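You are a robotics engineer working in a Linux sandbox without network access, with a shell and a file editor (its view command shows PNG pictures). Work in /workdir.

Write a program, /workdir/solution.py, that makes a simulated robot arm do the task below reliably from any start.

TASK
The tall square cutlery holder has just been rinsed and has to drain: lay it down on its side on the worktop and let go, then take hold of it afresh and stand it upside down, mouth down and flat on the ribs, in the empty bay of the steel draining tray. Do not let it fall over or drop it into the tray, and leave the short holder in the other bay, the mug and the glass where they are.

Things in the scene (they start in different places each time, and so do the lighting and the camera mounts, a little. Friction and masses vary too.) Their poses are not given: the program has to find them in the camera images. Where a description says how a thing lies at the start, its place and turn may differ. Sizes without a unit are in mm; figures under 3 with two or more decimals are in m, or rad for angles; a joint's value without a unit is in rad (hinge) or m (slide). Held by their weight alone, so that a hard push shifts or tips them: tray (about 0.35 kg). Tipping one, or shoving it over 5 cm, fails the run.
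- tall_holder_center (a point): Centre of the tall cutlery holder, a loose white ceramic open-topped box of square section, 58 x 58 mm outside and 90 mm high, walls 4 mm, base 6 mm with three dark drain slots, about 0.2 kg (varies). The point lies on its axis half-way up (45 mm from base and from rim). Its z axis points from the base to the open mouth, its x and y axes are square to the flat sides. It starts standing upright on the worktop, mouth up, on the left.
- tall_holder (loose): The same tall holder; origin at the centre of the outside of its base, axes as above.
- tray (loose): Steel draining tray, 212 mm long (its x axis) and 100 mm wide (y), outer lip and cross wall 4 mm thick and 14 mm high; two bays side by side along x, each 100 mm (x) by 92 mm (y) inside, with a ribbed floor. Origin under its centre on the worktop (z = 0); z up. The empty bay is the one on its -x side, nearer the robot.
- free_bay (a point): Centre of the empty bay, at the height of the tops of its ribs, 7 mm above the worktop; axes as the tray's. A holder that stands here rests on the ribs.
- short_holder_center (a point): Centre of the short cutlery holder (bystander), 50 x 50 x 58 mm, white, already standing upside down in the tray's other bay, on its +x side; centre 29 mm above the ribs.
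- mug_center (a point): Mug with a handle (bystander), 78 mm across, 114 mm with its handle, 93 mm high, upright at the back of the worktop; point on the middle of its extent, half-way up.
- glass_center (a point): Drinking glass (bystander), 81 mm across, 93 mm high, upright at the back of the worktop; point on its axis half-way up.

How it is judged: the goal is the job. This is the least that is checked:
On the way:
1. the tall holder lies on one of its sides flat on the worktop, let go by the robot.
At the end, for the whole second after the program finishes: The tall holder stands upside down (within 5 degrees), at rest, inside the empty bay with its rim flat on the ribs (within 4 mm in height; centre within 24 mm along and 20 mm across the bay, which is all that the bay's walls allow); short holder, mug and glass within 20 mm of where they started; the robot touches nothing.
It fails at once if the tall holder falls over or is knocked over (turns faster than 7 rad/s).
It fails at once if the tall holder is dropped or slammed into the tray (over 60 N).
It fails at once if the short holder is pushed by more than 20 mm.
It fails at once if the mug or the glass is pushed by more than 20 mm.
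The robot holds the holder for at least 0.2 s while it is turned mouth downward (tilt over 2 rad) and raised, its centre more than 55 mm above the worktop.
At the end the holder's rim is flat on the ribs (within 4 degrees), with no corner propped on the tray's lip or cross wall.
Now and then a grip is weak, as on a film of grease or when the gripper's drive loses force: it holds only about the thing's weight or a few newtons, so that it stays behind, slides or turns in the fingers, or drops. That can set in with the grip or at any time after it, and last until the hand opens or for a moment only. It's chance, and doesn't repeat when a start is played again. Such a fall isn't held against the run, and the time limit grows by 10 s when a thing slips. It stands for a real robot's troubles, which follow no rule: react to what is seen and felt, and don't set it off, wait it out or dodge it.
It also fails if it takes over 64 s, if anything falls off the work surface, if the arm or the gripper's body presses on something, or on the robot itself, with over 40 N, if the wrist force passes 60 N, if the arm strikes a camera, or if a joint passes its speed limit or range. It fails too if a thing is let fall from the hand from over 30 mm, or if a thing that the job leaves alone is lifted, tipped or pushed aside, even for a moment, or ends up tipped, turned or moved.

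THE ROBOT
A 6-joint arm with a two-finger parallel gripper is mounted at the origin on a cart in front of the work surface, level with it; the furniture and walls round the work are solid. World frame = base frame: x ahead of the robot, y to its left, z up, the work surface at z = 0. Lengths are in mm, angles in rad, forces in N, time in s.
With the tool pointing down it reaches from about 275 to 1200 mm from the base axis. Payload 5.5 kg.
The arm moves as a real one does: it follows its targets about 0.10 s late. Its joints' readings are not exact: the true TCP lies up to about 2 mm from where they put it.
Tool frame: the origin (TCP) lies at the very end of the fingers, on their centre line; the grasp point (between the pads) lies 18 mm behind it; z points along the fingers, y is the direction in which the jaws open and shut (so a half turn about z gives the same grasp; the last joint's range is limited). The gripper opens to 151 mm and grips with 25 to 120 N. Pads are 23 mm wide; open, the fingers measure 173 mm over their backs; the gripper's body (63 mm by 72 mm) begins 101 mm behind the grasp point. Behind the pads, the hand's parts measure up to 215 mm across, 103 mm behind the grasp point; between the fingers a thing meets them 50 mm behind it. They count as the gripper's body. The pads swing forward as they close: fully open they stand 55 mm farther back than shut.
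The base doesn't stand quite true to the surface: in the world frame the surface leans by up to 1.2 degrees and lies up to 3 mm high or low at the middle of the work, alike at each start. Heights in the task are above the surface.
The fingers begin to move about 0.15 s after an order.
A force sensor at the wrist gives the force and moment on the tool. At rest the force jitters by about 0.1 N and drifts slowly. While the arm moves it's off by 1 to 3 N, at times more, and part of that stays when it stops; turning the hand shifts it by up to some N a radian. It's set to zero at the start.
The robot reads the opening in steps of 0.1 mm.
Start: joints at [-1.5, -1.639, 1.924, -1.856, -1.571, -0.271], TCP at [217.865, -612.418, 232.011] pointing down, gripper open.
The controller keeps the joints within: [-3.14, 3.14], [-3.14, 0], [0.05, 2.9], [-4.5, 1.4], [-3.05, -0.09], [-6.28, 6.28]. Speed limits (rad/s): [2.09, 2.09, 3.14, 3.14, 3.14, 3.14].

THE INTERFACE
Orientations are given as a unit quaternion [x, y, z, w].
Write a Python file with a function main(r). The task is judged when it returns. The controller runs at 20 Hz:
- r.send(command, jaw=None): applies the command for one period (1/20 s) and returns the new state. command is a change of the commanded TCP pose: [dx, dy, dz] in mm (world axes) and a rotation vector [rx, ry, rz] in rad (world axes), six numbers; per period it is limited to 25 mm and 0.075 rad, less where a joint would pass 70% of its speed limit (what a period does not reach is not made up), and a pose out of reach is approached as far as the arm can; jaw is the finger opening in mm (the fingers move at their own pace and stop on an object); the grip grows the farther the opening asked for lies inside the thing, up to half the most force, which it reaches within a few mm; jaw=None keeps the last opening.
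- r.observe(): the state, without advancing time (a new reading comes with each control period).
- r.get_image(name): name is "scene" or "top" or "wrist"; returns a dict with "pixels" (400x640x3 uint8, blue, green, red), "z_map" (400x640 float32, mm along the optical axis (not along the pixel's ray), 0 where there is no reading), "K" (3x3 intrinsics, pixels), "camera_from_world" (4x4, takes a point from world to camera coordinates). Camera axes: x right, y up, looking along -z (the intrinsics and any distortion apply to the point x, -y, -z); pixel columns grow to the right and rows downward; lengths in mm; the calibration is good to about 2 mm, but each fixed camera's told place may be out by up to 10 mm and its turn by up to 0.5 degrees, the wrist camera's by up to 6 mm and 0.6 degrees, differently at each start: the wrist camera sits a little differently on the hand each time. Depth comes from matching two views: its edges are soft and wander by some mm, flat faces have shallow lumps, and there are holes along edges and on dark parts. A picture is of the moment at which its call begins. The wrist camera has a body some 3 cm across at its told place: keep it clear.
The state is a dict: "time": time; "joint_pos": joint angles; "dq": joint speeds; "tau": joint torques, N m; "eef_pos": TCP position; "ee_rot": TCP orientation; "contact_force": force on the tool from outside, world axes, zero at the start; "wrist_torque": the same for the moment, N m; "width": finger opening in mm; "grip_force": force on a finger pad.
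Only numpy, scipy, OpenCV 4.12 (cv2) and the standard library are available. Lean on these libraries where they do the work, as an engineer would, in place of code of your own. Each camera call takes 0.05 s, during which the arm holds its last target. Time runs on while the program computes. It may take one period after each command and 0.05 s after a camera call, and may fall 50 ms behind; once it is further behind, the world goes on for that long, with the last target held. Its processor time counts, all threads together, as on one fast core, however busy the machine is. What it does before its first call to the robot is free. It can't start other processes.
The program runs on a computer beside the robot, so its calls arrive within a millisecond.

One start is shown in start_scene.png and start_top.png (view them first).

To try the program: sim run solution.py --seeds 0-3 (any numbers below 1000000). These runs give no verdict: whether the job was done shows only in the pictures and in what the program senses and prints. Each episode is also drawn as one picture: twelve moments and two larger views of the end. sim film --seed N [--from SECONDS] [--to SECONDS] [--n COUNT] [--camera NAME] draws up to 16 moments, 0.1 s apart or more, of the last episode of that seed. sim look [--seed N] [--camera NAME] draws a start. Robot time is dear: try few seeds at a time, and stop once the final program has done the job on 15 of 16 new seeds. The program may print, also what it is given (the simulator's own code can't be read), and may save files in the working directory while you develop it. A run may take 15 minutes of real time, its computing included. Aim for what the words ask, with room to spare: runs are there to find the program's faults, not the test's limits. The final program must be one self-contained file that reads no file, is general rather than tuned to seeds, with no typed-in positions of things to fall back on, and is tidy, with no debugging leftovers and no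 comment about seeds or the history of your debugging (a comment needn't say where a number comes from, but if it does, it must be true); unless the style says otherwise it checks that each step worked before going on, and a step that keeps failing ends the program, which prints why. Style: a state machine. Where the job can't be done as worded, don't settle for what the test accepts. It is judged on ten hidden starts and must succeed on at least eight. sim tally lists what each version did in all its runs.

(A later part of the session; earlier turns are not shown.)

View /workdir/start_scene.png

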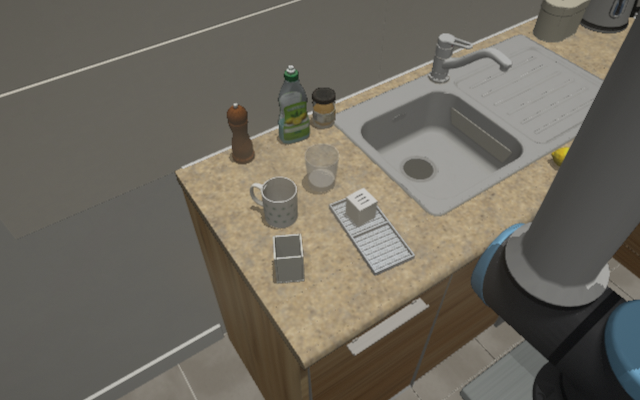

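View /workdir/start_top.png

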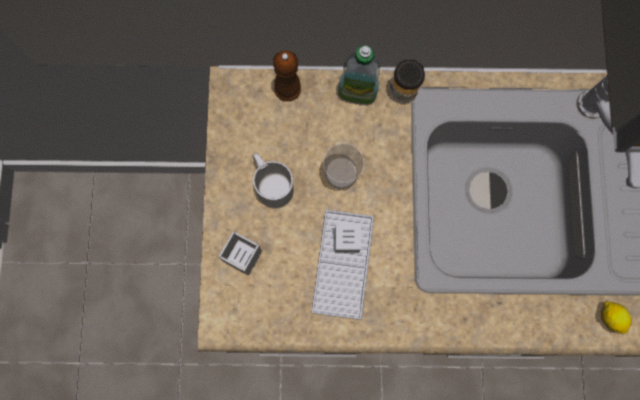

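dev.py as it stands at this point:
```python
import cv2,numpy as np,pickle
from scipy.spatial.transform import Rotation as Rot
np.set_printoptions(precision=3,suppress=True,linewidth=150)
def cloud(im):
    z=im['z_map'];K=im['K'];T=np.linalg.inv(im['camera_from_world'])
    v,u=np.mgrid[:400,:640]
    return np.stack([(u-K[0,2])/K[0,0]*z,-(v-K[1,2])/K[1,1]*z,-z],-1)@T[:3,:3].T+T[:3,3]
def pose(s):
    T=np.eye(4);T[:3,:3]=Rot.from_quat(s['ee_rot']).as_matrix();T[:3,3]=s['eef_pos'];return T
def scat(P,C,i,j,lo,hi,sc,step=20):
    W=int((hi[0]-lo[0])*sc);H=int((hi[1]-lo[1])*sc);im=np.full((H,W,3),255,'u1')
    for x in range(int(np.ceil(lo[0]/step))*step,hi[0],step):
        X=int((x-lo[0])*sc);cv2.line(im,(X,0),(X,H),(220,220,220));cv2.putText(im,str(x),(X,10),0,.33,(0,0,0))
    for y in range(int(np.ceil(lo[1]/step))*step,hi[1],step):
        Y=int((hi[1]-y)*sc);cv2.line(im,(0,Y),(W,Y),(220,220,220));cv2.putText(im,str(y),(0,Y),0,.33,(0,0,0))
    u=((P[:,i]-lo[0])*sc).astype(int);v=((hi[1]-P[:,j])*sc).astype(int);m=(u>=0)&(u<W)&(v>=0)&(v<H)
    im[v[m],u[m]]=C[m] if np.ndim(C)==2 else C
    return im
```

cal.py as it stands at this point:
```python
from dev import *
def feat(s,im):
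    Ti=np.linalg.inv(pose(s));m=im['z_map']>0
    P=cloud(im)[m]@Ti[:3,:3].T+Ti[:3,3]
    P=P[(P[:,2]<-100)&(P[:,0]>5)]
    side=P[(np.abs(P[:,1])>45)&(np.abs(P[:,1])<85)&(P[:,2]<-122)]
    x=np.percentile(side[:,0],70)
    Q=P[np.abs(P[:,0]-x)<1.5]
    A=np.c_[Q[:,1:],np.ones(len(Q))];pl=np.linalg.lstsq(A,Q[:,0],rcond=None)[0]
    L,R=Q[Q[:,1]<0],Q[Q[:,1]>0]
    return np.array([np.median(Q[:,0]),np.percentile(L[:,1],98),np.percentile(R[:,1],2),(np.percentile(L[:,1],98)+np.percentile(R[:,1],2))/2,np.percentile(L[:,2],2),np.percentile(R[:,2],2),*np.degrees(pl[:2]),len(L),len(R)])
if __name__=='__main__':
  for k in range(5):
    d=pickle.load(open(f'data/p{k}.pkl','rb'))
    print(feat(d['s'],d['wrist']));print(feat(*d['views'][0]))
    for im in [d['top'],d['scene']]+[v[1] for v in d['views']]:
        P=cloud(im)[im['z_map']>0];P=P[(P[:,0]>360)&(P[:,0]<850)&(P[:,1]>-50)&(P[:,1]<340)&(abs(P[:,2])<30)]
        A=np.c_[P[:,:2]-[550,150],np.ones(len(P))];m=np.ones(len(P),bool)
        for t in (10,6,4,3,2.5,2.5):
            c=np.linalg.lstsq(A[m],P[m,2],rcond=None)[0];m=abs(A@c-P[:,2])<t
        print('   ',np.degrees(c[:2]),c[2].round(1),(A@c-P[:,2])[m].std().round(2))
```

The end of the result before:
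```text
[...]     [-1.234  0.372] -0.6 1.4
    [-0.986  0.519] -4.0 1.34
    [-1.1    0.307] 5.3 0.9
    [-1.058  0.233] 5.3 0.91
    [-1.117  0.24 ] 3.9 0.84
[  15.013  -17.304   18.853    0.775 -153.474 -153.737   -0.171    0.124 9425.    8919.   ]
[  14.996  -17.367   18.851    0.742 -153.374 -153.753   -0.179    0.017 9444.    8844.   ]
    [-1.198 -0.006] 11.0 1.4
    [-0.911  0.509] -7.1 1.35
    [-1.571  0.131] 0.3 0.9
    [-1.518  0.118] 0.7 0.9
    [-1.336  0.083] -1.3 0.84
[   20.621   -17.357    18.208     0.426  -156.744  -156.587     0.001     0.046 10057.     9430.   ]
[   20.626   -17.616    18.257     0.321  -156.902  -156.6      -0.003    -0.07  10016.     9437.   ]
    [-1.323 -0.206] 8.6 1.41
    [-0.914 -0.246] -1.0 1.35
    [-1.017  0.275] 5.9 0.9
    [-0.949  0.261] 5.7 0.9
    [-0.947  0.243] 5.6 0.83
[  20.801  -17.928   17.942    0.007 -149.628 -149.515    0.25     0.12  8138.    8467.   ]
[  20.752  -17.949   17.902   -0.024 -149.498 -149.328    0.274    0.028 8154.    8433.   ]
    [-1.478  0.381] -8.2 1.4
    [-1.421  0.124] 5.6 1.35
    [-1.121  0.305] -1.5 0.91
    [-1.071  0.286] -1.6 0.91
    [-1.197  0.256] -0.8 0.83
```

```bash
cd /workdir; cat > solution.py <<'E'
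"""Lay the tall cutlery holder on its side, regrasp it, and stand it mouth down in the tray.

The hand grips two flat sides while leaning about 45 degrees, so that swinging it over to the
opposite lean turns the holder a quarter turn. Two such moves invert the holder. Both run
through the same states (see Job), and the next move is always chosen from the holder's pose
as it is seen, which is also how the program recovers from a slip.

Lengths are in mm. Poses are 4x4 matrices, often stacked. Unless a name says "world" they are
in the work frame: the world frame levelled so that the worktop is the plane z = 0.
"""
from collections import Counter
from enum import Enum, auto

import cv2
import numpy as np
from scipy import ndimage, optimize
from scipy.spatial.transform import Rotation

PERIOD = 0.05

# The tall holder. Its frame is at its centre, with z towards the mouth.
HALF = np.array([29.0, 29.0, 45.0])
WALL, BASE = 4.0, 6.0
MASS_CENTRE_Z = -7.0

# The tray.
TRAY_HALF = np.array([106.0, 50.0])
LIP_LINES = TRAY_HALF - 2.0
LIP_HEIGHT, RIB_HEIGHT, BAY_OFFSET = 14.0, 7.0, 52.0

# The hand.
JAW_OPEN, JAW_SHUT = 80.0, 48.0
PAD_Z = -22.5                  # tool z of the pads' centre when they hold the holder
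THROAT = 39.0                  # how far the holder may reach into the hand behind that
STANDOFF = 75.0                # straight approach and retreat along the fingers
LINK_PLATE = np.array([18.5, 0.0, -154.0])     # see wrist_camera_offset
LIFT, HOVER = 35.0, 25.0

# The arm (UR10e geometry).
D1, A2, A3, D4, D5, D6 = 180.7, 612.7, 571.55, 174.15, 119.85, 116.55
TOOL_LENGTH = 282.5
JOINT_MIN = np.array([-3.14, -3.14, 0.05, -4.5, -3.05, -6.28]) + 0.15
JOINT_MAX = np.array([3.14, 0.0, 2.9, 1.4, -0.09, 6.28]) - 0.15
JOINT_SPEED = 0.55 * np.array([2.09, 2.09, 3.14, 3.14, 3.14, 3.14])

MIN_CLEARANCE = 4.0
TOUCH_FORCE, BUMP_FORCE = 4.0, 22.0
GOOD_FIT = 0.7
MAX_FAILURES = 4


class GiveUp(Exception):
    """The job cannot go on; the message says why."""


# ---------------------------------------------------------------------------- poses

def make_pose(rotation=np.eye(3), position=(0.0, 0.0, 0.0)):
    rotation, position = np.asarray(rotation), np.asarray(position)
    pose = np.zeros(np.broadcast_shapes(rotation.shape[:-2], position.shape[:-1]) + (4, 4))
    pose[..., :3, :3], pose[..., :3, 3], pose[..., 3, 3] = rotation, position, 1.0
    return pose


def turn(axes, angles):
    return Rotation.from_euler(axes, angles).as_matrix()


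def shift(x=0.0, y=0.0, z=0.0):
    return make_pose(position=(x, y, z))


def transform(pose, points):
    return points @ np.swapaxes(pose[..., :3, :3], -1, -2) + pose[..., None, :3, 3]


def pose_gap(a, b):
    """Distance in mm and angle in degrees between two poses."""
    angle = Rotation.from_matrix(a[:3, :3].T @ b[:3, :3]).magnitude()
    return np.linalg.norm(a[:3, 3] - b[:3, 3]), np.degrees(angle)


def wrap(angle):
    return (angle + np.pi) % (2 * np.pi) - np.pi


inverse = np.linalg.inv
DOWN = np.diag([1.0, -1.0, -1.0])
BACK_OFF = shift(z=-STANDOFF)
SYMMETRIES = make_pose(turn("z", np.arange(4) * np.pi / 2))
UPRIGHT, LYING, INVERTED = np.eye(3), turn("y", np.pi / 2), DOWN


# ---------------------------------------------------------------------------- holder model

def holder_faces():
    """The holder's faces as (normal axis, normal sign, centre, half extents)."""
    inner, inner_centre = HALF - [WALL, WALL, BASE / 2], np.array([0.0, 0.0, BASE / 2])
    faces = []
    for axis, side in [(0, 1), (0, -1), (1, 1), (1, -1), (2, -1)]:
        normal = np.eye(3)[axis]
        faces.append((axis, side, side * normal * HALF, HALF * (1 - normal)))
        faces.append((axis, -side, inner_centre + side * normal * inner, inner * (1 - normal)))
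    return faces


FACES = holder_faces()


def holder_distance(pose, points):
    """Distance of points from the holder's outer box; zero inside it."""
    outside = np.abs(transform(inverse(pose), points)) - HALF
    return np.linalg.norm(np.maximum(outside, 0), axis=-1)


def half_height(rotation):
    return np.abs(rotation[..., 2, :3]) @ HALF


def bottom(pose):
    """Height of the holder's lowest corner."""
    return pose[2, 3] - half_height(pose)


def lean(pose):
    """Degrees by which the holder is off resting flat on its lowest face."""
    return np.degrees(np.arccos(min(1.0, np.abs(pose[2, :3]).max())))


def resting_poses(attitude, places, yaws):
    """The holder on the worktop in one attitude, at every place and every yaw."""
    centres = np.c_[places, np.full(len(places), half_height(attitude))]
    return make_pose((turn("z", yaws) @ attitude)[None], centres[:, None]).reshape(-1, 4, 4)


def box_crossing(origin, rays, centre, half):
    """Distances along unit rays at which they enter and leave an axis-aligned box."""
    with np.errstate(divide="ignore", invalid="ignore"):
        a, b = (centre - half - origin) / rays, (centre + half - origin) / rays
    return np.minimum(a, b).max(axis=1), np.maximum(a, b).min(axis=1)


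def holder_rays(pose, eye, points):
    """The lines of sight to points, in the holder's frame: origin, directions, lengths."""
    local = inverse(pose)
    origin = transform(local, eye[None])[0]
    rays = transform(local, points) - origin
    lengths = np.linalg.norm(rays, axis=1)
    return origin, rays / lengths[:, None], lengths


def fit_holder(guess, eye, points):
    """Refine a pose so that the points lie on those faces which the camera can see."""
    points = points[::max(1, len(points) // 500)]

    def moved(pose, step):
        return pose @ make_pose(Rotation.from_rotvec(step[3:] / 40).as_matrix(), step[:3])

    def residuals(step, pose, near, centres, halves):
        offset = transform(inverse(moved(pose, step)), near) - centres
        return (offset - np.clip(offset, -halves, halves)).ravel()

    pose = guess
    for reach in (22.0, 14.0, 8.0, 5.0, 4.0):
        origin = transform(inverse(pose), eye[None])[0]
        facing = [(c, h) for axis, sign, c, h in FACES if sign * (origin - c)[axis] > 0]
        centres = np.array([c for c, _ in facing])
        halves = np.maximum(np.array([h for _, h in facing]) - 1.5, 0)      # edges are blurred
        offset = np.abs(transform(inverse(pose), points)[:, None] - centres) - halves
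        distance = np.linalg.norm(np.maximum(offset, 0), axis=2)
        keep = distance.min(axis=1) < reach
        if keep.sum() < 40:
            break
        face = distance[keep].argmin(axis=1)
        step = optimize.least_squares(
            residuals, np.zeros(6), args=(pose, points[keep], centres[face], halves[face]),
            loss="soft_l1", f_scale=1.0, max_nfev=8).x
        pose = moved(pose, step)
    return pose


def fit_quality(pose, eye, seen, loose):
    """Share of the depth readings on or beside the holder that agree with this pose."""
    origin, rays, lengths = holder_rays(pose, eye, seen)
    enter, leave = box_crossing(origin, rays, 0.0, HALF)
    hollow_enter, hollow_leave = box_crossing(origin, rays, np.array([0, 0, BASE]),
                                              HALF - [WALL, WALL, 0])
    into_mouth = (hollow_enter < enter) & (enter < hollow_leave)
    error = (lengths - np.where(into_mouth, hollow_leave, enter))[enter < leave]
    beside = holder_distance(pose, loose)
    agree = np.sum(np.abs(error) < 6)
    disagree = np.sum(np.abs(error) >= 6) + np.sum((beside > 5) & (beside < 20))
    return agree / (agree + disagree + 30)


def holder_guesses(points, attitudes):
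    """Rough poses of a holder that could have given this cluster of points."""
    corners = cv2.boxPoints(cv2.minAreaRect(points[:, :2].astype(np.float32)))
    edge = corners[1] - corners[0]
    top = np.percentile(points[:, 2], 98)
    guesses = []
    for attitude in attitudes:
        yaws = np.arctan2(edge[1], edge[0]) + np.arange(4 if attitude is LYING else 1) * np.pi / 2
        if abs(top - 2 * half_height(attitude)) < 30:
            raised = shift(z=max(0.0, top - 2 * half_height(attitude)))
            guesses.extend(raised @ resting_poses(attitude, [corners.mean(axis=0)], yaws))
    return guesses


def grasp_table():
    """Tool poses in the holder's frame, coming at it from all round its y axis.

    The pads sit as near the centre of mass as the hand's throat allows. They give way along
    the holder's axis, so that a holder which pivots between them hangs with an end down.
    """
    grasps = []
    for angle in np.radians(np.arange(0, 360, 7.5)):
        across, along = np.sin(angle), np.cos(angle)          # direction towards the hand
        side = 4.0 * across
        reach = abs(across) * (HALF[0] - abs(side)) + abs(along) * HALF[2] - along * MASS_CENTRE_Z
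        rise = (reach - THROAT) / along if reach > THROAT else 0.0
        grasps.append(make_pose(turn("y", angle) @ DOWN, (side, 0, MASS_CENTRE_Z + rise)))
    return np.array(grasps) @ shift(z=-PAD_Z)


GRASPS = grasp_table()


# ---------------------------------------------------------------------------- robot model

def arm_posture(world_tools):
    """Joint angles (NaN when out of reach) and link positions for stacked tool poses."""
    x, y, z, tcp = (world_tools[:, :3, k] for k in range(4))
    wrist = tcp - (TOOL_LENGTH + D6) * z
    with np.errstate(invalid="ignore"):
        q1 = np.arctan2(wrist[:, 1], wrist[:, 0]) - np.arcsin(D4 / np.hypot(*wrist[:, :2].T))
        out = np.c_[np.cos(q1), np.sin(q1), np.zeros_like(q1)]
        left = np.c_[-np.sin(q1), np.cos(q1), np.zeros_like(q1)]
        q5 = -np.arccos(np.sum(z * left, axis=1))
        q6 = np.arctan2(-np.sum(x * left, axis=1), -np.sum(y * left, axis=1))
        axis5 = np.cos(q6)[:, None] * x - np.sin(q6)[:, None] * y
        knuckle = wrist - D5 * axis5
        u, v = np.sum(knuckle * out, axis=1), knuckle[:, 2] - D1
        q3 = np.arccos((u * u + v * v - A2 * A2 - A3 * A3) / (2 * A2 * A3))
    q2 = -np.arctan2(v, u) - np.arctan2(A3 * np.sin(q3), A2 + A3 * np.cos(q3))
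    q234 = np.arctan2(-np.sum(axis5 * out, axis=1), -axis5[:, 2])
    q4 = wrap(q234 - q2 - q3 + np.pi / 2) - np.pi / 2
    shoulder = np.array([0.0, 0.0, D1])
    elbow = shoulder + A2 * (np.cos(q2)[:, None] * out - np.sin(q2)[:, None] * [0, 0, 1])
    links = {"wrist": wrist, "knuckle": knuckle,
             "forearm": (elbow + 39 * left, knuckle - (D4 - 39) * left),
             "upper_arm": (shoulder + 176 * left, elbow + 176 * left),
             "base": (0 * left, shoulder + 0 * left)}
    return np.c_[q1, q2, q3, q4, q5, q6], links


def segment_distance(points, ends):
    """Distances of points (n, k, 3) from the segments between two (n, 3) arrays of ends."""
    start, span = ends[0][:, None], (ends[1] - ends[0])[:, None]
    along = np.sum((points - start) * span, axis=2) / np.sum(span * span, axis=2)
    return np.linalg.norm(points - start - np.clip(along, 0, 1)[..., None] * span, axis=2)


def hand_spheres(opening):
    """Rows (x, y, z, radius) in the tool frame that cover the fingers and their links."""
    half = opening / 2
    setback = 79.3 - np.sqrt(79.3 ** 2 - half ** 2)
    spheres = []
    for side in (-1, 1):
        for x in (-1, 1):
            spheres += [(6 * x, side * (half + 5.5), -z - setback, 6.5) for z in (5, 20, 35)]
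            spheres += [(11 * x, side * y, z, 14.0) for y, z in
                        np.linspace((half + 20, -66 - setback), (24, -125), 3)]
        spheres.append((0, side * (half + 15), -50 - setback, 14.0))
    return np.array(spheres)


# The gripper's body, its mount, and the wrist camera.
BODY_SPHERES = np.array([(0, 0, -150, 45), (0, 0, -195, 50), (0, 0, -245, 52), (0, 0, -300, 55),
                         (97, -18, -224, 27), (60, -10, -235, 27)], float)
HOLDER_SPHERES = np.array([(x, y, z, 13.0) for x in (-20, 20) for y in (-20, 20)
                           for z in (-36, -12, 12, 36)])


def travel_time(q_from, q_to):
    return (np.abs(wrap(q_to - q_from)) / JOINT_SPEED).max(axis=-1)


# ---------------------------------------------------------------------------- perception

def depth_points(image, depth):
    """The world point of every pixel."""
    k = image["K"]
    rows, cols = np.indices(depth.shape, dtype=np.float32)
    local = np.stack([(cols - k[0, 2]) / k[0, 0] * depth,
                      (k[1, 2] - rows) / k[1, 1] * depth, -depth], axis=-1)
    return transform(inverse(image["camera_from_world"]), local)


def wrist_camera_offset(image, world_tool):
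    """Tool-frame correction of the wrist camera's place, from the fully open gripper.

    LINK_PLATE gives the outer links as they should be seen: the x of their faces, the y
    midway between them, and the z of their rear ends.
    """
    points = transform(inverse(world_tool), depth_points(image, image["z_map"])[image["z_map"] > 0])
    points = points[(points[:, 2] < -100) & (points[:, 0] > 5)]
    wings = points[(np.abs(np.abs(points[:, 1]) - 65) < 20) & (points[:, 2] < -122)]
    if len(wings) < 500:
        raise GiveUp("the wrist camera does not see the gripper's links")
    plate = points[np.abs(points[:, 0] - np.percentile(wings[:, 0], 70)) < 1.5]
    left, right = plate[plate[:, 1] > 0, 1], plate[plate[:, 1] < 0, 1]
    middle = (np.percentile(left, 2) + np.percentile(right, 98)) / 2
    return LINK_PLATE - [np.median(plate[:, 0]), middle, np.percentile(plate[:, 2], 2)]


class View:
    """A depth picture as world points; `sharp` marks those that are not on a blurred edge."""

    def __init__(self, image, world_tool=None, opening=None, offset=None):
        depth = cv2.medianBlur(image["z_map"], 3)
        points = depth_points(image, depth)
        self.eye = inverse(image["camera_from_world"])[:3, 3]
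        hidden = depth <= 0
        if world_tool is not None:
            correction = world_tool[:3, :3] @ offset
            points, self.eye = points + correction, self.eye + correction
            x, y, z = np.moveaxis(transform(inverse(world_tool), points), -1, 0)
            fingers = (np.abs(np.abs(y) - opening / 2 - 20) < 20) & (np.abs(x) < 14) & (z < 0)
            hidden |= fingers | ((z < -66) & (np.abs(x) < 28)) | (z < -100)
            hidden = ndimage.binary_dilation(hidden, iterations=3)
        slope = np.hypot(*np.gradient(depth)) * image["K"][0, 0]
        self.points, self.sharp = points[~hidden], (slope < 3.5 * depth)[~hidden]

    def seen_from(self, frame, sharp_only=False):
        """The camera's place and the points in a frame, given as its pose in the world."""
        local = inverse(frame)
        points = self.points[self.sharp] if sharp_only else self.points
        return transform(local, self.eye[None])[0], transform(local, points)


def level_frame(points):
    """The frame whose plane z = 0 is the worktop under these world points."""
    points = points[np.abs(points[:, 2]) < 35][::7]
    if len(points) < 500:
        raise GiveUp("the worktop is not to be seen")
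    design = np.c_[points[:, :2], np.ones(len(points))]
    keep = np.ones(len(points), bool)
    for tolerance in (12, 8, 5, 4, 3, 2.5, 2.5):
        plane = np.linalg.lstsq(design[keep], points[keep, 2], rcond=None)[0]
        keep = np.abs(design @ plane - points[:, 2]) < tolerance
    return make_pose(Rotation.from_rotvec([plane[1], -plane[0], 0]).as_matrix(), (0, 0, plane[2]))


class Grid:
    """Square cells over a rectangle of the worktop."""

    def __init__(self, low, high, cell):
        self.low, self.cell = np.asarray(low, float), cell
        self.shape = tuple(np.ceil((high - self.low) / cell).astype(int) + 1)

    def index(self, points):
        cells = np.rint((points[..., :2] - self.low) / self.cell).astype(int)
        return tuple(np.clip(cells[..., k], 0, self.shape[k] - 1) for k in (0, 1))

    def place(self, cells):
        return self.low + self.cell * np.asarray(cells)

    def crop(self, points):
        inside = (points[:, :2] > self.low) & (points[:, :2] < self.place(self.shape) - self.cell)
        return points[inside.all(axis=1)]

    def heights(self, points, empty=-np.inf):
        """The highest point in each cell."""
        points = self.crop(points)
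        heights = np.full(self.shape, empty)
        np.maximum.at(heights, self.index(points), points[:, 2])
        return heights

    def clusters(self, points):
        """The points split into groups that hang together, the largest first."""
        points = self.crop(points)
        occupied = ndimage.binary_dilation(np.isfinite(self.heights(points)))
        labels = ndimage.label(occupied)[0][self.index(points)]
        return [points[labels == k] for k, size in Counter(labels).most_common() if size > 150]


def find_work_area(points):
    """Corners of the largest stretch of worktop, leaving out the sink and the strips round it."""
    points = points[(points[:, 2] > -15) & (points[:, 2] < 250)]
    grid = Grid(points[:, :2].min(axis=0) - 50, points[:, :2].max(axis=0) + 50, 10.0)
    solid = ndimage.binary_closing(np.isfinite(grid.heights(points)), np.ones((9, 9)))
    labels, count = ndimage.label(ndimage.binary_opening(solid, np.ones((25, 25))))
    if count == 0:
        raise GiveUp("no stretch of worktop was found")
    cells = np.argwhere(labels == np.bincount(labels[labels > 0]).argmax())
    return grid.place(cells.min(axis=0)), grid.place(cells.max(axis=0))


def lip_distance(local):
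    """Distance of points in the tray's frame from the middle of its lip or cross wall."""
    x, y = np.abs(local[..., 0]), np.abs(local[..., 1])
    beyond_x, beyond_y = x - LIP_LINES[0], y - LIP_LINES[1]
    sides = np.hypot(np.maximum(beyond_x, 0), beyond_y)
    return np.minimum(sides, np.hypot(np.minimum(x, np.abs(beyond_x)), np.maximum(beyond_y, 0)))


def find_free_bay(points, area):
    """Pose of the empty bay's centre on the ribs, from the pattern of the tray's lip."""
    grid = Grid(area[0] - 60, area[1] + 60, 3.0)
    heights = grid.heights(points[np.abs(points[:, 2] - 6) < 12], empty=0.0).astype(np.float32)
    ridges = np.clip(heights - cv2.medianBlur(heights, 5), 0, 5) * (heights > RIB_HEIGHT)
    ridges[ndimage.binary_dilation(grid.heights(points) > 25, iterations=2)] = 0
    reach = 40
    cells = np.moveaxis(np.mgrid[-reach:reach + 1, -reach:reach + 1], 0, -1) * grid.cell
    matches = []
    for yaw in np.radians(np.arange(-60, 61, 2.5)):
        template = np.exp(-(lip_distance(cells @ turn("z", yaw)[:2, :2]) / 4) ** 2)
        score = cv2.matchTemplate(ridges, template.astype(np.float32), cv2.TM_CCOEFF)
        cell = np.unravel_index(score.argmax(), score.shape)
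        matches.append((score.max(), *grid.place(np.add(cell, reach)), yaw))

    def tray_pose(p):
        return make_pose(turn("z", p[2]), (p[0], p[1], 0))

    def misfit(p, lip):
        return lip_distance(transform(inverse(tray_pose(p)), lip))

    rough = np.array(max(matches)[1:])
    lip = points[(points[:, 2] > RIB_HEIGHT + 1) & (points[:, 2] < LIP_HEIGHT + 4)]
    lip = lip[misfit(rough, lip) < 6]
    if len(lip) < 300:
        raise GiveUp("the tray was not found")
    tray = tray_pose(optimize.least_squares(misfit, rough, args=(lip,), loss="soft_l1",
                                            x_scale=[1, 1, 0.01]).x)
    tall = transform(inverse(tray), points[points[:, 2] > 40])
    tall = tall[(np.abs(tall[:, :2]) < TRAY_HALF).all(axis=1)]
    if len(tall) < 100 or np.mean(tall[:, 0] > 0) < 0.9:
        raise GiveUp("the tray does not show an empty near bay and a taken far bay")
    return tray @ shift(x=-BAY_OFFSET, z=RIB_HEIGHT)


def best_fit(guesses, eye, seen, loose):
    """Fit the holder from each guess until one is convincing; returns (quality, pose)."""
    best = (0.0, None)
    for guess in guesses:
        near = loose[holder_distance(guess, loose) < 45]
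        pose = fit_holder(guess, eye, near)
        origin, rays, _ = holder_rays(pose, eye, seen[::16])
        if np.less(*box_crossing(origin, rays, 0.0, HALF)).sum() < 15:
            continue
        quality = fit_quality(pose, eye, seen[::4], near[::4])
        if quality > best[0]:
            best = (quality, pose)
        if quality > 0.88:
            break
    return best


class Scene:
    """Everything that stands still: heights, a distance field, and the free worktop."""

    CELL, CEILING = 5.0, 300.0

    def __init__(self, area, points, cameras):
        self.cameras = cameras
        self.grid = Grid(area[0] - [150, 400], area[1] + 150, self.CELL)
        points = points[points[:, 0] > area[0][0] - 20]          # nearer things are the robot
        self.heights = self.grid.heights(points)
        self.cover = np.maximum(ndimage.maximum_filter(self.heights, 3), 0)

        levels = np.arange(0, self.CEILING + 1, self.CELL)
        columns = np.where(self.heights > self.CEILING - 40, np.inf, self.heights)
        solid = (columns[..., None] > levels - self.CELL / 2) & (columns[..., None] > 8)
        self.field = ndimage.distance_transform_edt(~solid) * self.CELL - self.CELL / 2

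        bare = ndimage.binary_closing(np.abs(self.heights) < 4, np.ones((3, 3)))
        unseen = ndimage.binary_fill_holes(self.heights > -8) & ~np.isfinite(self.heights)
        free = (bare | unseen) & (self.heights < 8)
        self.room = ndimage.distance_transform_edt(free) * self.CELL

    def distance(self, points):
        level = np.clip(np.rint(points[..., 2] / self.CELL).astype(int), 0, self.field.shape[2] - 1)
        above = np.maximum(points[..., 2] - self.CEILING, 0)
        distance = self.field[self.grid.index(points) + (level,)]
        return np.where(above > 0, np.maximum(distance, 0), distance)

    def loose(self, points):
        """The points that belong to none of the standing things."""
        points = self.grid.crop(points[(points[:, 2] > 5) & (points[:, 2] < 260)])
        return points[points[:, 2] > self.cover[self.grid.index(points)] + 4]

    def free_places(self):
        """Places on the bare worktop with room for the holder, the roomiest first."""
        cells = np.argwhere(self.room[::7, ::7] > 70) * 7
        return self.grid.place(cells[np.argsort(-self.room[tuple(cells.T)])[:30]])


# ---------------------------------------------------------------------------- motion

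class Arm:
    """Sends motions to the robot, keeps its commanded pose, and takes wrist pictures."""

    def __init__(self, robot):
        self.robot = robot
        self.state = robot.observe()
        self.frame = np.eye(4)
        self.world_command = self.world_tool()
        self.jaw = self.state["width"]
        self.camera_offset = None

    def world_tool(self):
        return make_pose(Rotation.from_quat(self.state["ee_rot"]).as_matrix(), self.state["eef_pos"])

    @property
    def tool(self):
        return inverse(self.frame) @ self.world_tool()

    @property
    def command(self):
        return inverse(self.frame) @ self.world_command

    @property
    def force(self):
        return np.array(self.state["contact_force"])

    def holding(self):
        return abs(self.state["width"] - 2 * HALF[0]) < 4.5

    def step(self, pose):
        world = self.frame @ pose
        spin = Rotation.from_matrix(world[:3, :3] @ self.world_command[:3, :3].T).as_rotvec()
        self.state = self.robot.send(np.r_[world[:3, 3] - self.world_command[:3, 3], spin], self.jaw)
        self.world_command = world

    def wait(self, seconds):
        for _ in range(round(seconds / PERIOD)):
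            self.step(self.command)

    def path(self, waypoints, speed=350.0, long_way=False):
        """Smooth tool poses, one a period, from the commanded pose through the waypoints."""
        poses = np.array([self.command, *waypoints])
        angles = np.unwrap(Rotation.from_matrix(poses[:, :3, :3] @ DOWN).as_euler("ZYX"), axis=0)
        if long_way:
            angles[:, 0] -= 2 * np.pi * np.sign(angles[-1, 0] - angles[0, 0]) * (
                np.abs(angles[:, 0] - angles[0, 0]) > 1e-3)
        knots = np.c_[poses[:, :3, 3], angles]
        dense = np.vstack([knots[:1]] + [np.linspace(a, b, 21)[1:] for a, b in zip(knots, knots[1:])])

        def as_poses(rows):
            return make_pose(turn("ZYX", rows[:, 3:]) @ DOWN, rows[:, :3])

        joints = arm_posture(self.frame @ as_poses(dense))[0]
        steps = np.diff(dense, axis=0)
        durations = np.fmax.reduce([np.linalg.norm(steps[:, :3], axis=1) / speed,
                                    np.linalg.norm(steps[:, 3:], axis=1) / 1.3,
                                    travel_time(joints[:-1], joints[1:])])
        clock = np.r_[0, np.cumsum(durations + 1e-6)]
        ticks = np.arange(-4, np.ceil(clock[-1] / PERIOD) + 5) * PERIOD
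        rows = np.array([np.interp(ticks, clock, column) for column in dense.T]).T
        window = np.hanning(11)[1:-1]
        return as_poses(ndimage.convolve1d(rows, window / window.sum(), axis=0, mode="nearest")[1:])

    def follow(self, path, carrying=False):
        """Run a path. Stops and returns False on a bump, or if the carried holder is lost."""
        rest = self.force
        for index, pose in enumerate(path):
            self.step(pose)
            if np.linalg.norm(self.force - rest) > BUMP_FORCE:
                self.report("bumped into something")
                for earlier in path[max(0, index - 6):index][::-1]:
                    self.step(earlier)
                self.wait(0.2)
                return False
            if carrying and not self.holding():
                self.wait(0.2)
                return False
        self.wait(0.1)
        return True

    def lower_until_touch(self, depth):
        """Creep down by at most this depth; True if the wrist felt a contact."""
        start, rest = self.command, self.force[2]
        for drop in np.r_[np.arange(0.6, depth, 0.6), [depth] * 3]:
            self.step(shift(z=-drop) @ start)
            if self.force[2] - rest > TOUCH_FORCE:
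                self.step(shift(z=self.tool[2, 3] - start[2, 3]) @ start)
                return True
        return False

    def move_jaw(self, opening, pace):
        """Change the opening by `pace` mm a period, then wait for the fingers to stop."""
        while self.jaw != opening:
            gap = opening - self.jaw
            self.jaw = opening if abs(gap) <= pace else self.jaw + np.sign(gap) * pace
            self.wait(PERIOD)
        self.wait(0.2)
        for _ in range(20):
            before = self.state["width"]
            self.wait(PERIOD)
            if abs(self.state["width"] - before) < 0.3:
                break

    def look(self):
        self.state = self.robot.observe()
        image = self.robot.get_image("wrist")
        if self.camera_offset is None:
            self.camera_offset = wrist_camera_offset(image, self.world_tool())
        return View(image, self.world_tool(), self.state["width"], self.camera_offset)

    def report(self, text):
        print(f"{self.state['time']:5.1f} s  {text}")


class Planner:
    """Chooses grasps, places and routes that keep the hand and the arm clear of everything."""

    def __init__(self, arm, scene):
        self.arm, self.scene = arm, scene

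    def clearance(self, tools, opening, held=None, avoid=None):
        """Least clearance and joint angles at each tool pose.

        `held` is the pose in the tool frame of a carried holder, `avoid` that of a standing one.
        """
        world = self.arm.frame @ tools
        joints, links = arm_posture(world)
        legal = ((joints > JOINT_MIN) & (joints < JOINT_MAX)).all(axis=1)
        spheres = np.vstack([BODY_SPHERES, hand_spheres(opening)])
        if held is not None:
            spheres = np.vstack([spheres, np.c_[transform(held, HOLDER_SPHERES[:, :3]),
                                                HOLDER_SPHERES[:, 3]]])
        centres = transform(tools, spheres[:, :3])
        distance = self.scene.distance(centres)
        if avoid is not None:
            distance = np.minimum(distance, holder_distance(avoid, centres))
        gaps = [(distance - spheres[:, 3]).min(axis=1)]

        wrists = np.nan_to_num(np.stack([links["wrist"], links["knuckle"], links["forearm"][1]], 1))
        in_work = transform(inverse(self.arm.frame), wrists)
        gaps.append(np.minimum(self.scene.distance(in_work), in_work[..., 2]).min(axis=1) - 85)
        body = transform(world, BODY_SPHERES[:, :3])
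        cameras = np.broadcast_to(self.scene.cameras, (len(tools),) + self.scene.cameras.shape)
        for name, radius in (("forearm", 62), ("upper_arm", 85), ("base", 110)):
            gaps.append((segment_distance(body, links[name]) - BODY_SPHERES[:, 3]).min(1) - radius)
            gaps.append(segment_distance(cameras, links[name]).min(axis=1) - radius - 80)

        above_worktop = (centres[..., 2] - spheres[:, 3]).min(axis=1) > 2
        return np.where(legal & above_worktop, np.min(gaps, axis=0), -np.inf), joints

    def hand_costs(self, tools, max_lean):
        """Cost (inf if impossible) and joint angles of gripping or letting go at tool poses."""
        costs = np.full(tools.shape[:-2], np.inf)
        joints = np.zeros(tools.shape[:-2] + (6,))
        leans = np.degrees(np.arccos(np.clip(-tools[..., 2, 2], -1, 1)))
        usable = (leans < max_lean) & (np.abs(tools[..., 2, 1]) < 0.45)
        if usable.any():
            gap, angles = self.clearance(tools[usable] @ shift(z=3), JAW_OPEN)
            gap = np.minimum(gap, self.clearance(tools[usable] @ BACK_OFF, JAW_OPEN)[0])
            cost = (np.clip(30 - gap, 0, 30) / 10) ** 2 + 1.5 * (leans[usable] / 45) ** 4
            costs[usable] = np.where(gap > MIN_CLEARANCE, cost, np.inf)
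            joints[usable] = np.nan_to_num(angles)
        return costs, joints

    def transfer_costs(self, grasps, joints, targets, max_lean):
        """Cost [target, symmetry, grasp] of carrying the holder from these joint angles."""
        tools = (targets[:, None] @ SYMMETRIES)[:, :, None] @ grasps
        costs, ends = self.hand_costs(tools, max_lean)
        return costs + travel_time(joints, ends)

    def place_costs(self, poses):
        """Prefers places far from the edges and from other things."""
        return (np.maximum(130 - self.scene.room[self.scene.grid.index(poses[:, :3, 3])], 0) / 30) ** 2

    def lying_targets(self, bay_target):
        """Poses on its side from which the holder can go on to the bay, and their costs."""
        places = self.scene.free_places()
        if len(places) == 0:
            raise GiveUp("there is no room to lay the holder down")
        targets = resting_poses(LYING, places, np.radians(np.arange(0, 360, 15)))
        in_bay, bay_joints = self.hand_costs((bay_target @ SYMMETRIES)[:, None] @ GRASPS, 55)
        onward = np.full(len(targets), np.inf)
        for k in np.flatnonzero(np.isfinite(in_bay).any(axis=0)):
            costs, joints = self.hand_costs(targets[:, None] @ SYMMETRIES @ GRASPS[k], 55)
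            total = (costs[..., None] + in_bay[:, k]
                     + travel_time(joints[:, :, None], bay_joints[:, k]))
            onward = np.minimum(onward, total.min(axis=(1, 2)))
        costs = onward + self.place_costs(targets)
        return targets[np.isfinite(costs)], costs[np.isfinite(costs)]

    def parking_targets(self, grasp):
        """Poses on any face, preferring the one in which the holder hangs between the pads."""
        places, yaws = self.scene.free_places(), np.radians(np.arange(0, 360, 30))
        targets = np.vstack([resting_poses(a, places, yaws) for a in (UPRIGHT, LYING, INVERTED)])
        pads_over_mass = (grasp @ shift(z=PAD_Z))[2, 3] - MASS_CENTRE_Z
        away = np.linalg.norm(targets[:, :2, 3] - self.arm.tool[:2, 3], axis=1)
        return targets, (self.place_costs(targets) + away / 100
                         - 3 * np.sign(pads_over_mass) * targets[:, 2, 2])

    def choose_grasp(self, holder, targets, target_costs):
        """The cheapest grasp that can be reached and can take the holder to one of the targets."""
        grasps = (SYMMETRIES[:, None] @ GRASPS).reshape(-1, 4, 4)
        costs, joints = self.hand_costs(holder @ grasps, 55)
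        costs = costs + travel_time(self.arm.state["joint_pos"], joints)
        for k in np.flatnonzero(np.isfinite(costs)):
            transfer = self.transfer_costs(grasps[k:k + 1], joints[k], targets, 55)
            costs[k] += (transfer.min(axis=(1, 2)) + target_costs).min(initial=np.inf)
        for k in np.argsort(costs)[:min(8, np.isfinite(costs).sum())]:
            path = self.route(holder @ grasps[k] @ BACK_OFF, avoid=holder)
            if path is not None:
                return grasps[k], path
        return None, None

    def choose_target(self, grasp, targets, target_costs):
        """The cheapest target for the held holder, and the path to just above it."""
        costs = self.transfer_costs(grasp[None], self.arm.state["joint_pos"], targets, 60)[..., 0]
        costs = (costs + target_costs[:, None]).ravel()
        for k in np.argsort(costs)[:min(6, np.isfinite(costs).sum())]:
            target = targets[k // 4] @ SYMMETRIES[k % 4]
            path = self.route(shift(z=HOVER) @ target @ grasp, held=inverse(grasp))
            if path is not None:
                return target, path
        return None, None

    def route(self, goal, held=None, avoid=None):
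        """The lowest clear path to a tool pose, or None."""
        ends = np.array([self.arm.command, goal])
        opening = self.arm.jaw if held is None else 2 * HALF[0]
        needed = min(12.0, self.clearance(ends, opening, held, avoid)[0].min() - 3)
        for long_way in (False, True):
            for height in (0, 80, 110, 150, 200, 280):
                raised = ends.copy()
                raised[:, 2, 3] = np.maximum(ends[:, 2, 3], height)
                path = self.arm.path([*raised, goal], 350.0 if held is None else 250.0, long_way)
                gaps, joints = self.clearance(path, opening, held, avoid)
                last_joint = np.unwrap(np.r_[self.arm.state["joint_pos"][5], joints[:, 5]])
                low = held is not None and min(map(bottom, path[4:-4] @ held), default=99) < 8
                if gaps.min() > max(needed, -5) and np.abs(last_joint).max() < JOINT_MAX[5] and not low:
                    return path
        return None


# ---------------------------------------------------------------------------- the job

class State(Enum):
    SURVEY = auto()        # map the worktop, find the tray and the holder
    APPROACH = auto()      # choose the next move and go to a stand-off from its grasp
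    GRASP = auto()         # look again from close by, close in and grip
    LIFT = auto()          # raise the holder and see that it came along
    CARRY = auto()         # turn it and bring it over its target
    SET_DOWN = auto()      # lower it until the wrist feels the contact
    RELEASE = auto()       # open the hand and back away
    INSPECT = auto()       # see how the holder stands
    SEARCH = auto()        # look for a holder that is not where it should be
    DONE = auto()


class Job:
    """The state machine. Each state is a method that returns the next state."""

    def __init__(self, robot):
        self.robot, self.arm = robot, Arm(robot)
        self.area = self.scene = self.planner = None
        self.bay = self.bay_target = self.lying = None
        self.holder = None             # its pose as last seen
        self.grasp_pose = None         # the tool's pose in the holder's frame
        self.target = None             # where the held holder is to be set down
        self.goal = None               # (targets, costs) of this move; None to park the holder
        self.laid_down = False
        self.carries = 0               # since the last grip
        self.failures = Counter()

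    def run(self):
        state = State.SURVEY
        while state is not State.DONE:
            self.arm.report(state.name)
            state = getattr(self, state.name.lower())()
        self.arm.report("done: the holder stands mouth down in the bay")

    def failed(self, step, why, next_state):
        self.arm.report(why)
        self.failures[step] += 1
        if self.failures[step] > MAX_FAILURES:
            raise GiveUp(f"{step.name} keeps failing: {why}")
        return next_state

    # ------------------------------------------------------------------------ seeing

    def view_pose(self, place, height=300.0):
        """Tool pose from which the wrist camera looks down on a place."""
        return make_pose(turn("z", -np.pi / 2) @ DOWN, (place[0] - 18, place[1] - 25, height))

    def survey_places(self):
        low, high = self.area
        return [low + (high - low) * [0.33, share] for share in (0.25, 0.75)]

    def go_and_look(self, pose, avoid=None):
        path = self.planner.route(pose, avoid=avoid)
        return self.arm.look() if path is not None and self.arm.follow(path) else None

    def see_holder(self, guesses, view=None):
        """Update the holder's pose from a wrist picture; False if no guess leads to a fit."""
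        eye, seen = (view or self.arm.look()).seen_from(self.arm.frame, sharp_only=True)
        quality, pose = best_fit(guesses, eye, seen, self.scene.loose(seen))
        if quality >= GOOD_FIT:
            self.holder = pose
        return quality >= GOOD_FIT

    def see_held_holder(self):
        """Measure the grasp anew; returns the mm and degrees it has moved by, or None."""
        pads = self.arm.tool @ shift(z=PAD_Z)
        in_pads = shift(z=-PAD_Z) @ inverse(self.grasp_pose)
        guesses = [shift(z=-sag) @ pads @ make_pose(turn("y", np.radians(pivot))) @ in_pads
                   for sag in (0, 25) for pivot in (0, 25, -25, 55, -55, 85, -85)]
        if not self.arm.holding() or not self.see_holder(guesses):
            return None
        before, self.grasp_pose = self.grasp_pose, inverse(self.holder) @ self.arm.tool
        moved = pose_gap(before @ shift(z=PAD_Z), self.grasp_pose @ shift(z=PAD_Z))
        if moved[0] > 4 or moved[1] > 5:
            self.arm.report("the holder moved in the hand by %.0f mm and %.0f degrees" % moved)
        return moved

    def lies_on_worktop(self):
        return abs(self.holder[2, 2]) < 0.1 and lean(self.holder) < 5 and abs(bottom(self.holder)) < 6

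    def stands_in_bay(self):
        local = inverse(self.bay) @ self.holder
        reach = np.abs(local[:2, 3]) + np.abs(local[:2, :2]) @ HALF[:2]
        return (local[2, 2] < -np.cos(np.radians(3)) and abs(local[2, 3] - HALF[2]) < 5
                and (reach < [50, 46]).all())

    # ------------------------------------------------------------------------ states

    def survey(self):
        arm = self.arm
        arm.look()
        top, side = View(self.robot.get_image("top")), self.robot.get_image("scene")
        cameras = np.array([top.eye, inverse(side["camera_from_world"])[:3, 3]])
        self.area = find_work_area(top.points)
        inner = Grid(self.area[0] + 30, self.area[1] - 30, 5.0)
        arm.frame = level_frame(inner.crop(top.points))
        overview = top.seen_from(arm.frame)[1]
        self.planner = Planner(arm, Scene(self.area, overview, cameras))

        views = [self.go_and_look(self.view_pose(place)) for place in self.survey_places()]
        if None in views:
            raise GiveUp("the hand cannot get over the worktop to look at it")
        arm.frame = level_frame(inner.crop(np.vstack([view.points for view in views])))
        clouds = [view.seen_from(arm.frame) for view in views]
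        self.bay = find_free_bay(np.vstack([points for _, points in clouds]), self.area)
        self.bay_target = self.bay @ make_pose(INVERTED, (0, 0, HALF[2]))
        self.holder = self.find_upright_holder(views)

        # The wrist's pictures map the work; the coarser top camera adds what lies around it.
        around = (overview[:, 2] > 130) | ((overview[:, :2] < self.area[0] - 30)
                                           | (overview[:, :2] > self.area[1] + 30)).any(axis=1)
        standing = [overview[around]]
        for eye, points in clouds:
            enter, leave = box_crossing(*holder_rays(self.holder, eye, points)[:2], 0.0, HALF + 8)
            standing.append(points[(enter > leave) | (holder_distance(self.holder, points) > 60)
                                   | (points[:, 2] < 4)])
        self.scene = Scene(self.area, np.vstack(standing), cameras)
        self.planner = Planner(arm, self.scene)
        self.lying = self.planner.lying_targets(self.bay_target)
        return State.APPROACH

    def find_upright_holder(self, views):
        grid, fits = Grid(self.area[0] - 60, self.area[1] + 60, 4.0), [(0.0, None)]
        for view in views:
            eye, seen = view.seen_from(self.arm.frame, sharp_only=True)
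            points = view.seen_from(self.arm.frame)[1]
            for cluster in grid.clusters(points[(points[:, 2] > 72) & (points[:, 2] < 130)]):
                size = cv2.minAreaRect(cluster[:, :2].astype(np.float32))[1]
                if 45 < min(size) and max(size) < 78:
                    fits.append(best_fit(holder_guesses(cluster, [UPRIGHT]), eye, seen,
                                         seen[seen[:, 2] > LIP_HEIGHT + 4]))
        quality, pose = max(fits, key=lambda fit: fit[0])
        if quality < GOOD_FIT:
            raise GiveUp("the tall holder was not found")
        return pose

    def approach(self):
        self.arm.jaw = JAW_OPEN
        goals = [(self.bay_target[None], np.zeros(1))] if self.laid_down else []
        for self.goal in goals + [self.lying]:
            self.grasp_pose, path = self.planner.choose_grasp(self.holder, *self.goal)
            if path is not None:
                if self.arm.follow(path):
                    return State.GRASP
                return self.failed(State.APPROACH, "the way to the holder is blocked", State.SEARCH)
        return self.failed(State.APPROACH, "no grasp is within reach", State.SEARCH)

    def grasp(self):
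        arm, expected = self.arm, self.holder
        if not self.see_holder([expected, expected @ make_pose(DOWN)]):
            return self.failed(State.GRASP, "the holder is not in front of the hand", State.SEARCH)
        distance, angle = pose_gap(expected, self.holder)
        if distance > 15 or angle > 12:
            return self.failed(State.GRASP, "the holder stands otherwise than planned", State.APPROACH)
        grip = self.holder @ self.grasp_pose
        if not arm.follow(arm.path([grip @ BACK_OFF @ shift(z=10), grip], speed=120)):
            return self.failed(State.GRASP, "the fingers met something", State.RELEASE)
        arm.move_jaw(2 * HALF[0] + 8, pace=5.0) if False else None
        arm.move_jaw(JAW_SHUT, pace=2.0)
        if not arm.holding():
            return self.failed(State.GRASP, "the fingers did not close on the holder", State.RELEASE)
        self.carries = 0
        return State.LIFT

    def lift(self):
        arm = self.arm
        rest_height, rise = self.holder[2, 3], LIFT
        for _ in range(3):
            arm.follow(arm.path([shift(z=rise) @ arm.command], speed=100), carrying=True)
            moved = self.see_held_holder()
            if moved is None:
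                return self.lost(State.LIFT)
            if self.holder[2, 3] < rest_height + 4 and lean(self.holder) < 6:
                return self.failed(State.LIFT, "the holder stayed behind", State.RELEASE)
            if moved[0] > 12:
                self.goal = None
            if bottom(self.holder) > 18:
                return State.CARRY
            rise = 28 - bottom(self.holder)
        return self.failed(State.LIFT, "the holder does not come clear", State.RELEASE)

    def carry(self):
        self.carries += 1
        if self.carries > 2:
            self.goal = None
        path = None
        if self.goal is not None:
            self.target, path = self.planner.choose_target(self.grasp_pose, *self.goal)
        if path is None:
            self.arm.report("parking the holder to take a new grip")
            self.goal = None
            self.target, path = self.planner.choose_target(
                self.grasp_pose, *self.planner.parking_targets(self.grasp_pose))
        if path is None:
            raise GiveUp("there is no way to put the holder down")
        arrived = self.arm.follow(path, carrying=True)
        if self.see_held_holder() is None:
            return self.lost(State.CARRY)
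        distance, angle = pose_gap(self.holder, shift(z=HOVER) @ self.target)
        fits = np.isfinite(self.planner.hand_costs((self.target @ self.grasp_pose)[None], 62)[0][0])
        if arrived and fits and distance < 15 and angle < 10:
            return State.SET_DOWN
        return self.failed(State.CARRY, "the holder is not in line with its target", State.CARRY)

    def set_down(self):
        arm, margin = self.arm, 7.0
        down = self.target @ self.grasp_pose
        path = arm.path([shift(z=HOVER - 5) @ down, shift(z=margin) @ down], speed=60)
        touched = arm.follow(path, carrying=True) and arm.lower_until_touch(2 * margin)
        if self.see_held_holder() is None:
            return self.lost(State.SET_DOWN)
        height = self.holder[2, 3] - self.target[2, 3]
        if lean(self.holder) < 6 and height < (6 if touched else 2.5):
            return State.RELEASE
        arm.follow(arm.path([shift(z=HOVER) @ arm.command], speed=80), carrying=True)
        if self.see_held_holder() is None:
            return self.lost(State.SET_DOWN)
        return self.failed(State.SET_DOWN, "the holder did not come down flat", State.CARRY)

    def lost(self, step):
        return self.failed(step, "the holder is lost from the hand", State.RELEASE)

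    def release(self):
        arm = self.arm
        arm.move_jaw(JAW_OPEN, pace=4.0)
        if arm.state["width"] < JAW_OPEN - 6:
            return self.failed(State.RELEASE, "the fingers do not open", State.RELEASE)
        if not arm.follow(arm.path([arm.command @ BACK_OFF], speed=160)):
            return self.failed(State.RELEASE, "the hand cannot back away", State.SEARCH)
        return State.INSPECT

    def inspect(self):
        if not self.see_holder([self.holder]):
            return self.failed(State.INSPECT, "the holder is not where it was left", State.SEARCH)
        return self.judge()

    def judge(self):
        """What is left to do, with the holder just seen and free of the hand."""
        self.laid_down |= self.lies_on_worktop()
        if self.laid_down and self.stands_in_bay():
            return State.DONE
        self.failures[State.DONE] += 1
        if self.failures[State.DONE] > 2 * MAX_FAILURES:
            raise GiveUp("the holder does not get to the bay, move after move")
        return State.APPROACH

    def search(self):
        """Look from above and to one side, where an end of the holder shows too."""
        arm = self.arm
        arm.jaw = JAW_OPEN
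        near_hand = np.clip(arm.tool[:2, 3], self.area[0] + 100, self.area[1] - [250, 50])
        for place in [near_hand, *self.survey_places()]:
            view = self.go_and_look(self.view_pose(place, 240.0))
            if view is None:
                continue
            loose = self.scene.loose(view.seen_from(arm.frame, sharp_only=True)[1])
            for cluster in self.scene.grid.clusters(loose[loose[:, 2] > 20])[:2]:
                if self.see_holder(holder_guesses(cluster, [LYING, UPRIGHT, INVERTED]), view):
                    return self.judge()
        return self.failed(State.SEARCH, "the holder is nowhere to be seen", State.SEARCH)


def main(r):
    job = Job(r)
    try:
        job.run()
    except GiveUp as reason:
        job.arm.report(f"giving up: {reason}")
E
sed -i '/if False else None/d' solution.py
cat > off.py <<'E'
from dev import *
import solution as S, time, sys
for k in range(5):
    d=pickle.load(open(f'data/p{k}.pkl','rb'))
    W=pose(d['s']); q,_=S.arm_posture(W[None])
    if k==0:
        print(q,d['s']['joint_pos'])
        for s,_ in d['views']: print(S.arm_posture(pose(s)[None])[0]-s['joint_pos'])
    off=S.wrist_camera_offset(d['wrist'],W)
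    t=time.process_time(); top=S.View(d['top']); area=S.find_work_area(top.points)
    views=[S.View(im,pose(s),s['width'],off) for s,im in d['views'][:2]]
    inner=S.Grid(area[0]+30,area[1]-30,5.)
    F=S.level_frame(inner.crop(np.vstack([v.points for v in views])))
    print(k,off,area,F[:3,2],(F@[550,150,0,1])[2],time.process_time()-t);t=time.process_time()
    try: bay=S.find_free_bay(np.vstack([v.seen_from(F)[1] for v in views]),area); print(' bay',bay[:3,3],np.degrees(np.arctan2(bay[1,0],bay[0,0])),time.process_time()-t)
    except S.GiveUp as e: print(e)
    class J: pass
    j=J();j.area=area;j.arm=J();j.arm.frame=F
    bf=S.best_fit
    def bf2(*a):
        r=bf(*a)
        if r[1] is not None: print('   fit',round(r[0],2),r[1][:3,3],S.lean(r[1]).round(1),np.degrees(np.arctan2(r[1][1,0],r[1][0,0]))%90)
        return r
    S.best_fit=bf2;t=time.process_time()
    try:S.Job.find_upright_holder(j,views+[S.View(d['views'][2][1],pose(d['views'][2][0]),58,off)])
    except S.GiveUp as e: print(e)
    print(time.process_time()-t);S.best_fit=bf
E
OMP_NUM_THREADS=1 OPENBLAS_NUM_THREADS=1 python3 off.py
```

```text
[[-1.5   -1.639  1.925 -1.856 -1.571 -0.271]] [-1.5   -1.639  1.924 -1.856 -1.571 -0.271]
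[[-0.    -0.001  0.001  0.    -0.    -0.   ]]
[[-0.    -0.001  0.001  0.    -0.    -0.   ]]
[[-0.001 -0.001  0.001 -0.    -0.    -0.001]]
0 [ 1.605 -2.325  1.984] (array([354.962, -91.261]), array([964.962, 358.739])) [ 0.013 -0.004  1.   ] 2.7369526714700925 1.1801040179999998
 bay [480.179  35.976   7.   ] -0.3119896356213617 0.603697897
   fit 0.91 [523.26  181.657  47.806] 4.8 0.30432737783532104
   fit 0.07 [517.094 185.291  57.407] 17.7 89.39616037623237
   fit 0.07 [525.068 181.519  53.764] 4.1 89.83305793246267
0.46725373099999956
1 [0.57  3.937 1.584] (array([342.619, -88.133]), array([952.619, 381.867])) [ 0.019 -0.005  1.   ] 3.632062596189378 0.7505025429999996
 bay [547.025  48.519   7.   ] 15.541002517729227 0.12935897200000035
   fit 0.9 [591.145 249.133  47.567] 1.8 18.87903216763553
   fit 0.44 [592.327 249.787  53.345] 0.4 19.159868082172395
0.2927188100000002
2 [ 3.487 -0.775 -0.392] (array([356.488, -94.994]), array([966.488, 365.006])) [ 0.027 -0.003  1.   ] 0.9162247224327711 0.1632778179999992
 bay [505.759  13.179   7.   ] -2.3825965977635697 0.3020986109999999
   fit 0.91 [417.735 146.248  47.278] 0.7 6.130608068534173
   fit 0.91 [419.238 145.967  46.444] 1.5 6.152722438479088
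0.26019508999999985
3 [-2.121 -0.426  2.682] (array([ 345.037, -106.274]), array([955.037, 363.726])) [ 0.017 -0.005  1.   ] 3.0826302916800365 0.1674150179999998
 bay [445.518 -13.816   7.   ] 2.7097566498152306 0.14268627000000045
   fit 0.92 [599.212 223.258  44.762] 2.1 80.52757592663616
   fit 0.66 [600.105 223.398  50.962] 1.8 79.25757817218395
   fit 0.59 [599.969 222.714  57.206] 1.9 80.26885050232158
0.3719001209999995
4 [-2.301 -0.007 -4.426] (array([343.515, -94.673]), array([953.515, 365.327])) [ 0.019 -0.005  1.   ] 2.8833610860354195 0.38742915299999936
 bay [484.331 100.343   7.   ] -0.23284493904024695 0.1213911639999985
   fit 0.89 [473.634 323.195  45.124] 1.8 64.46874366463729
0.3166126620000025
```

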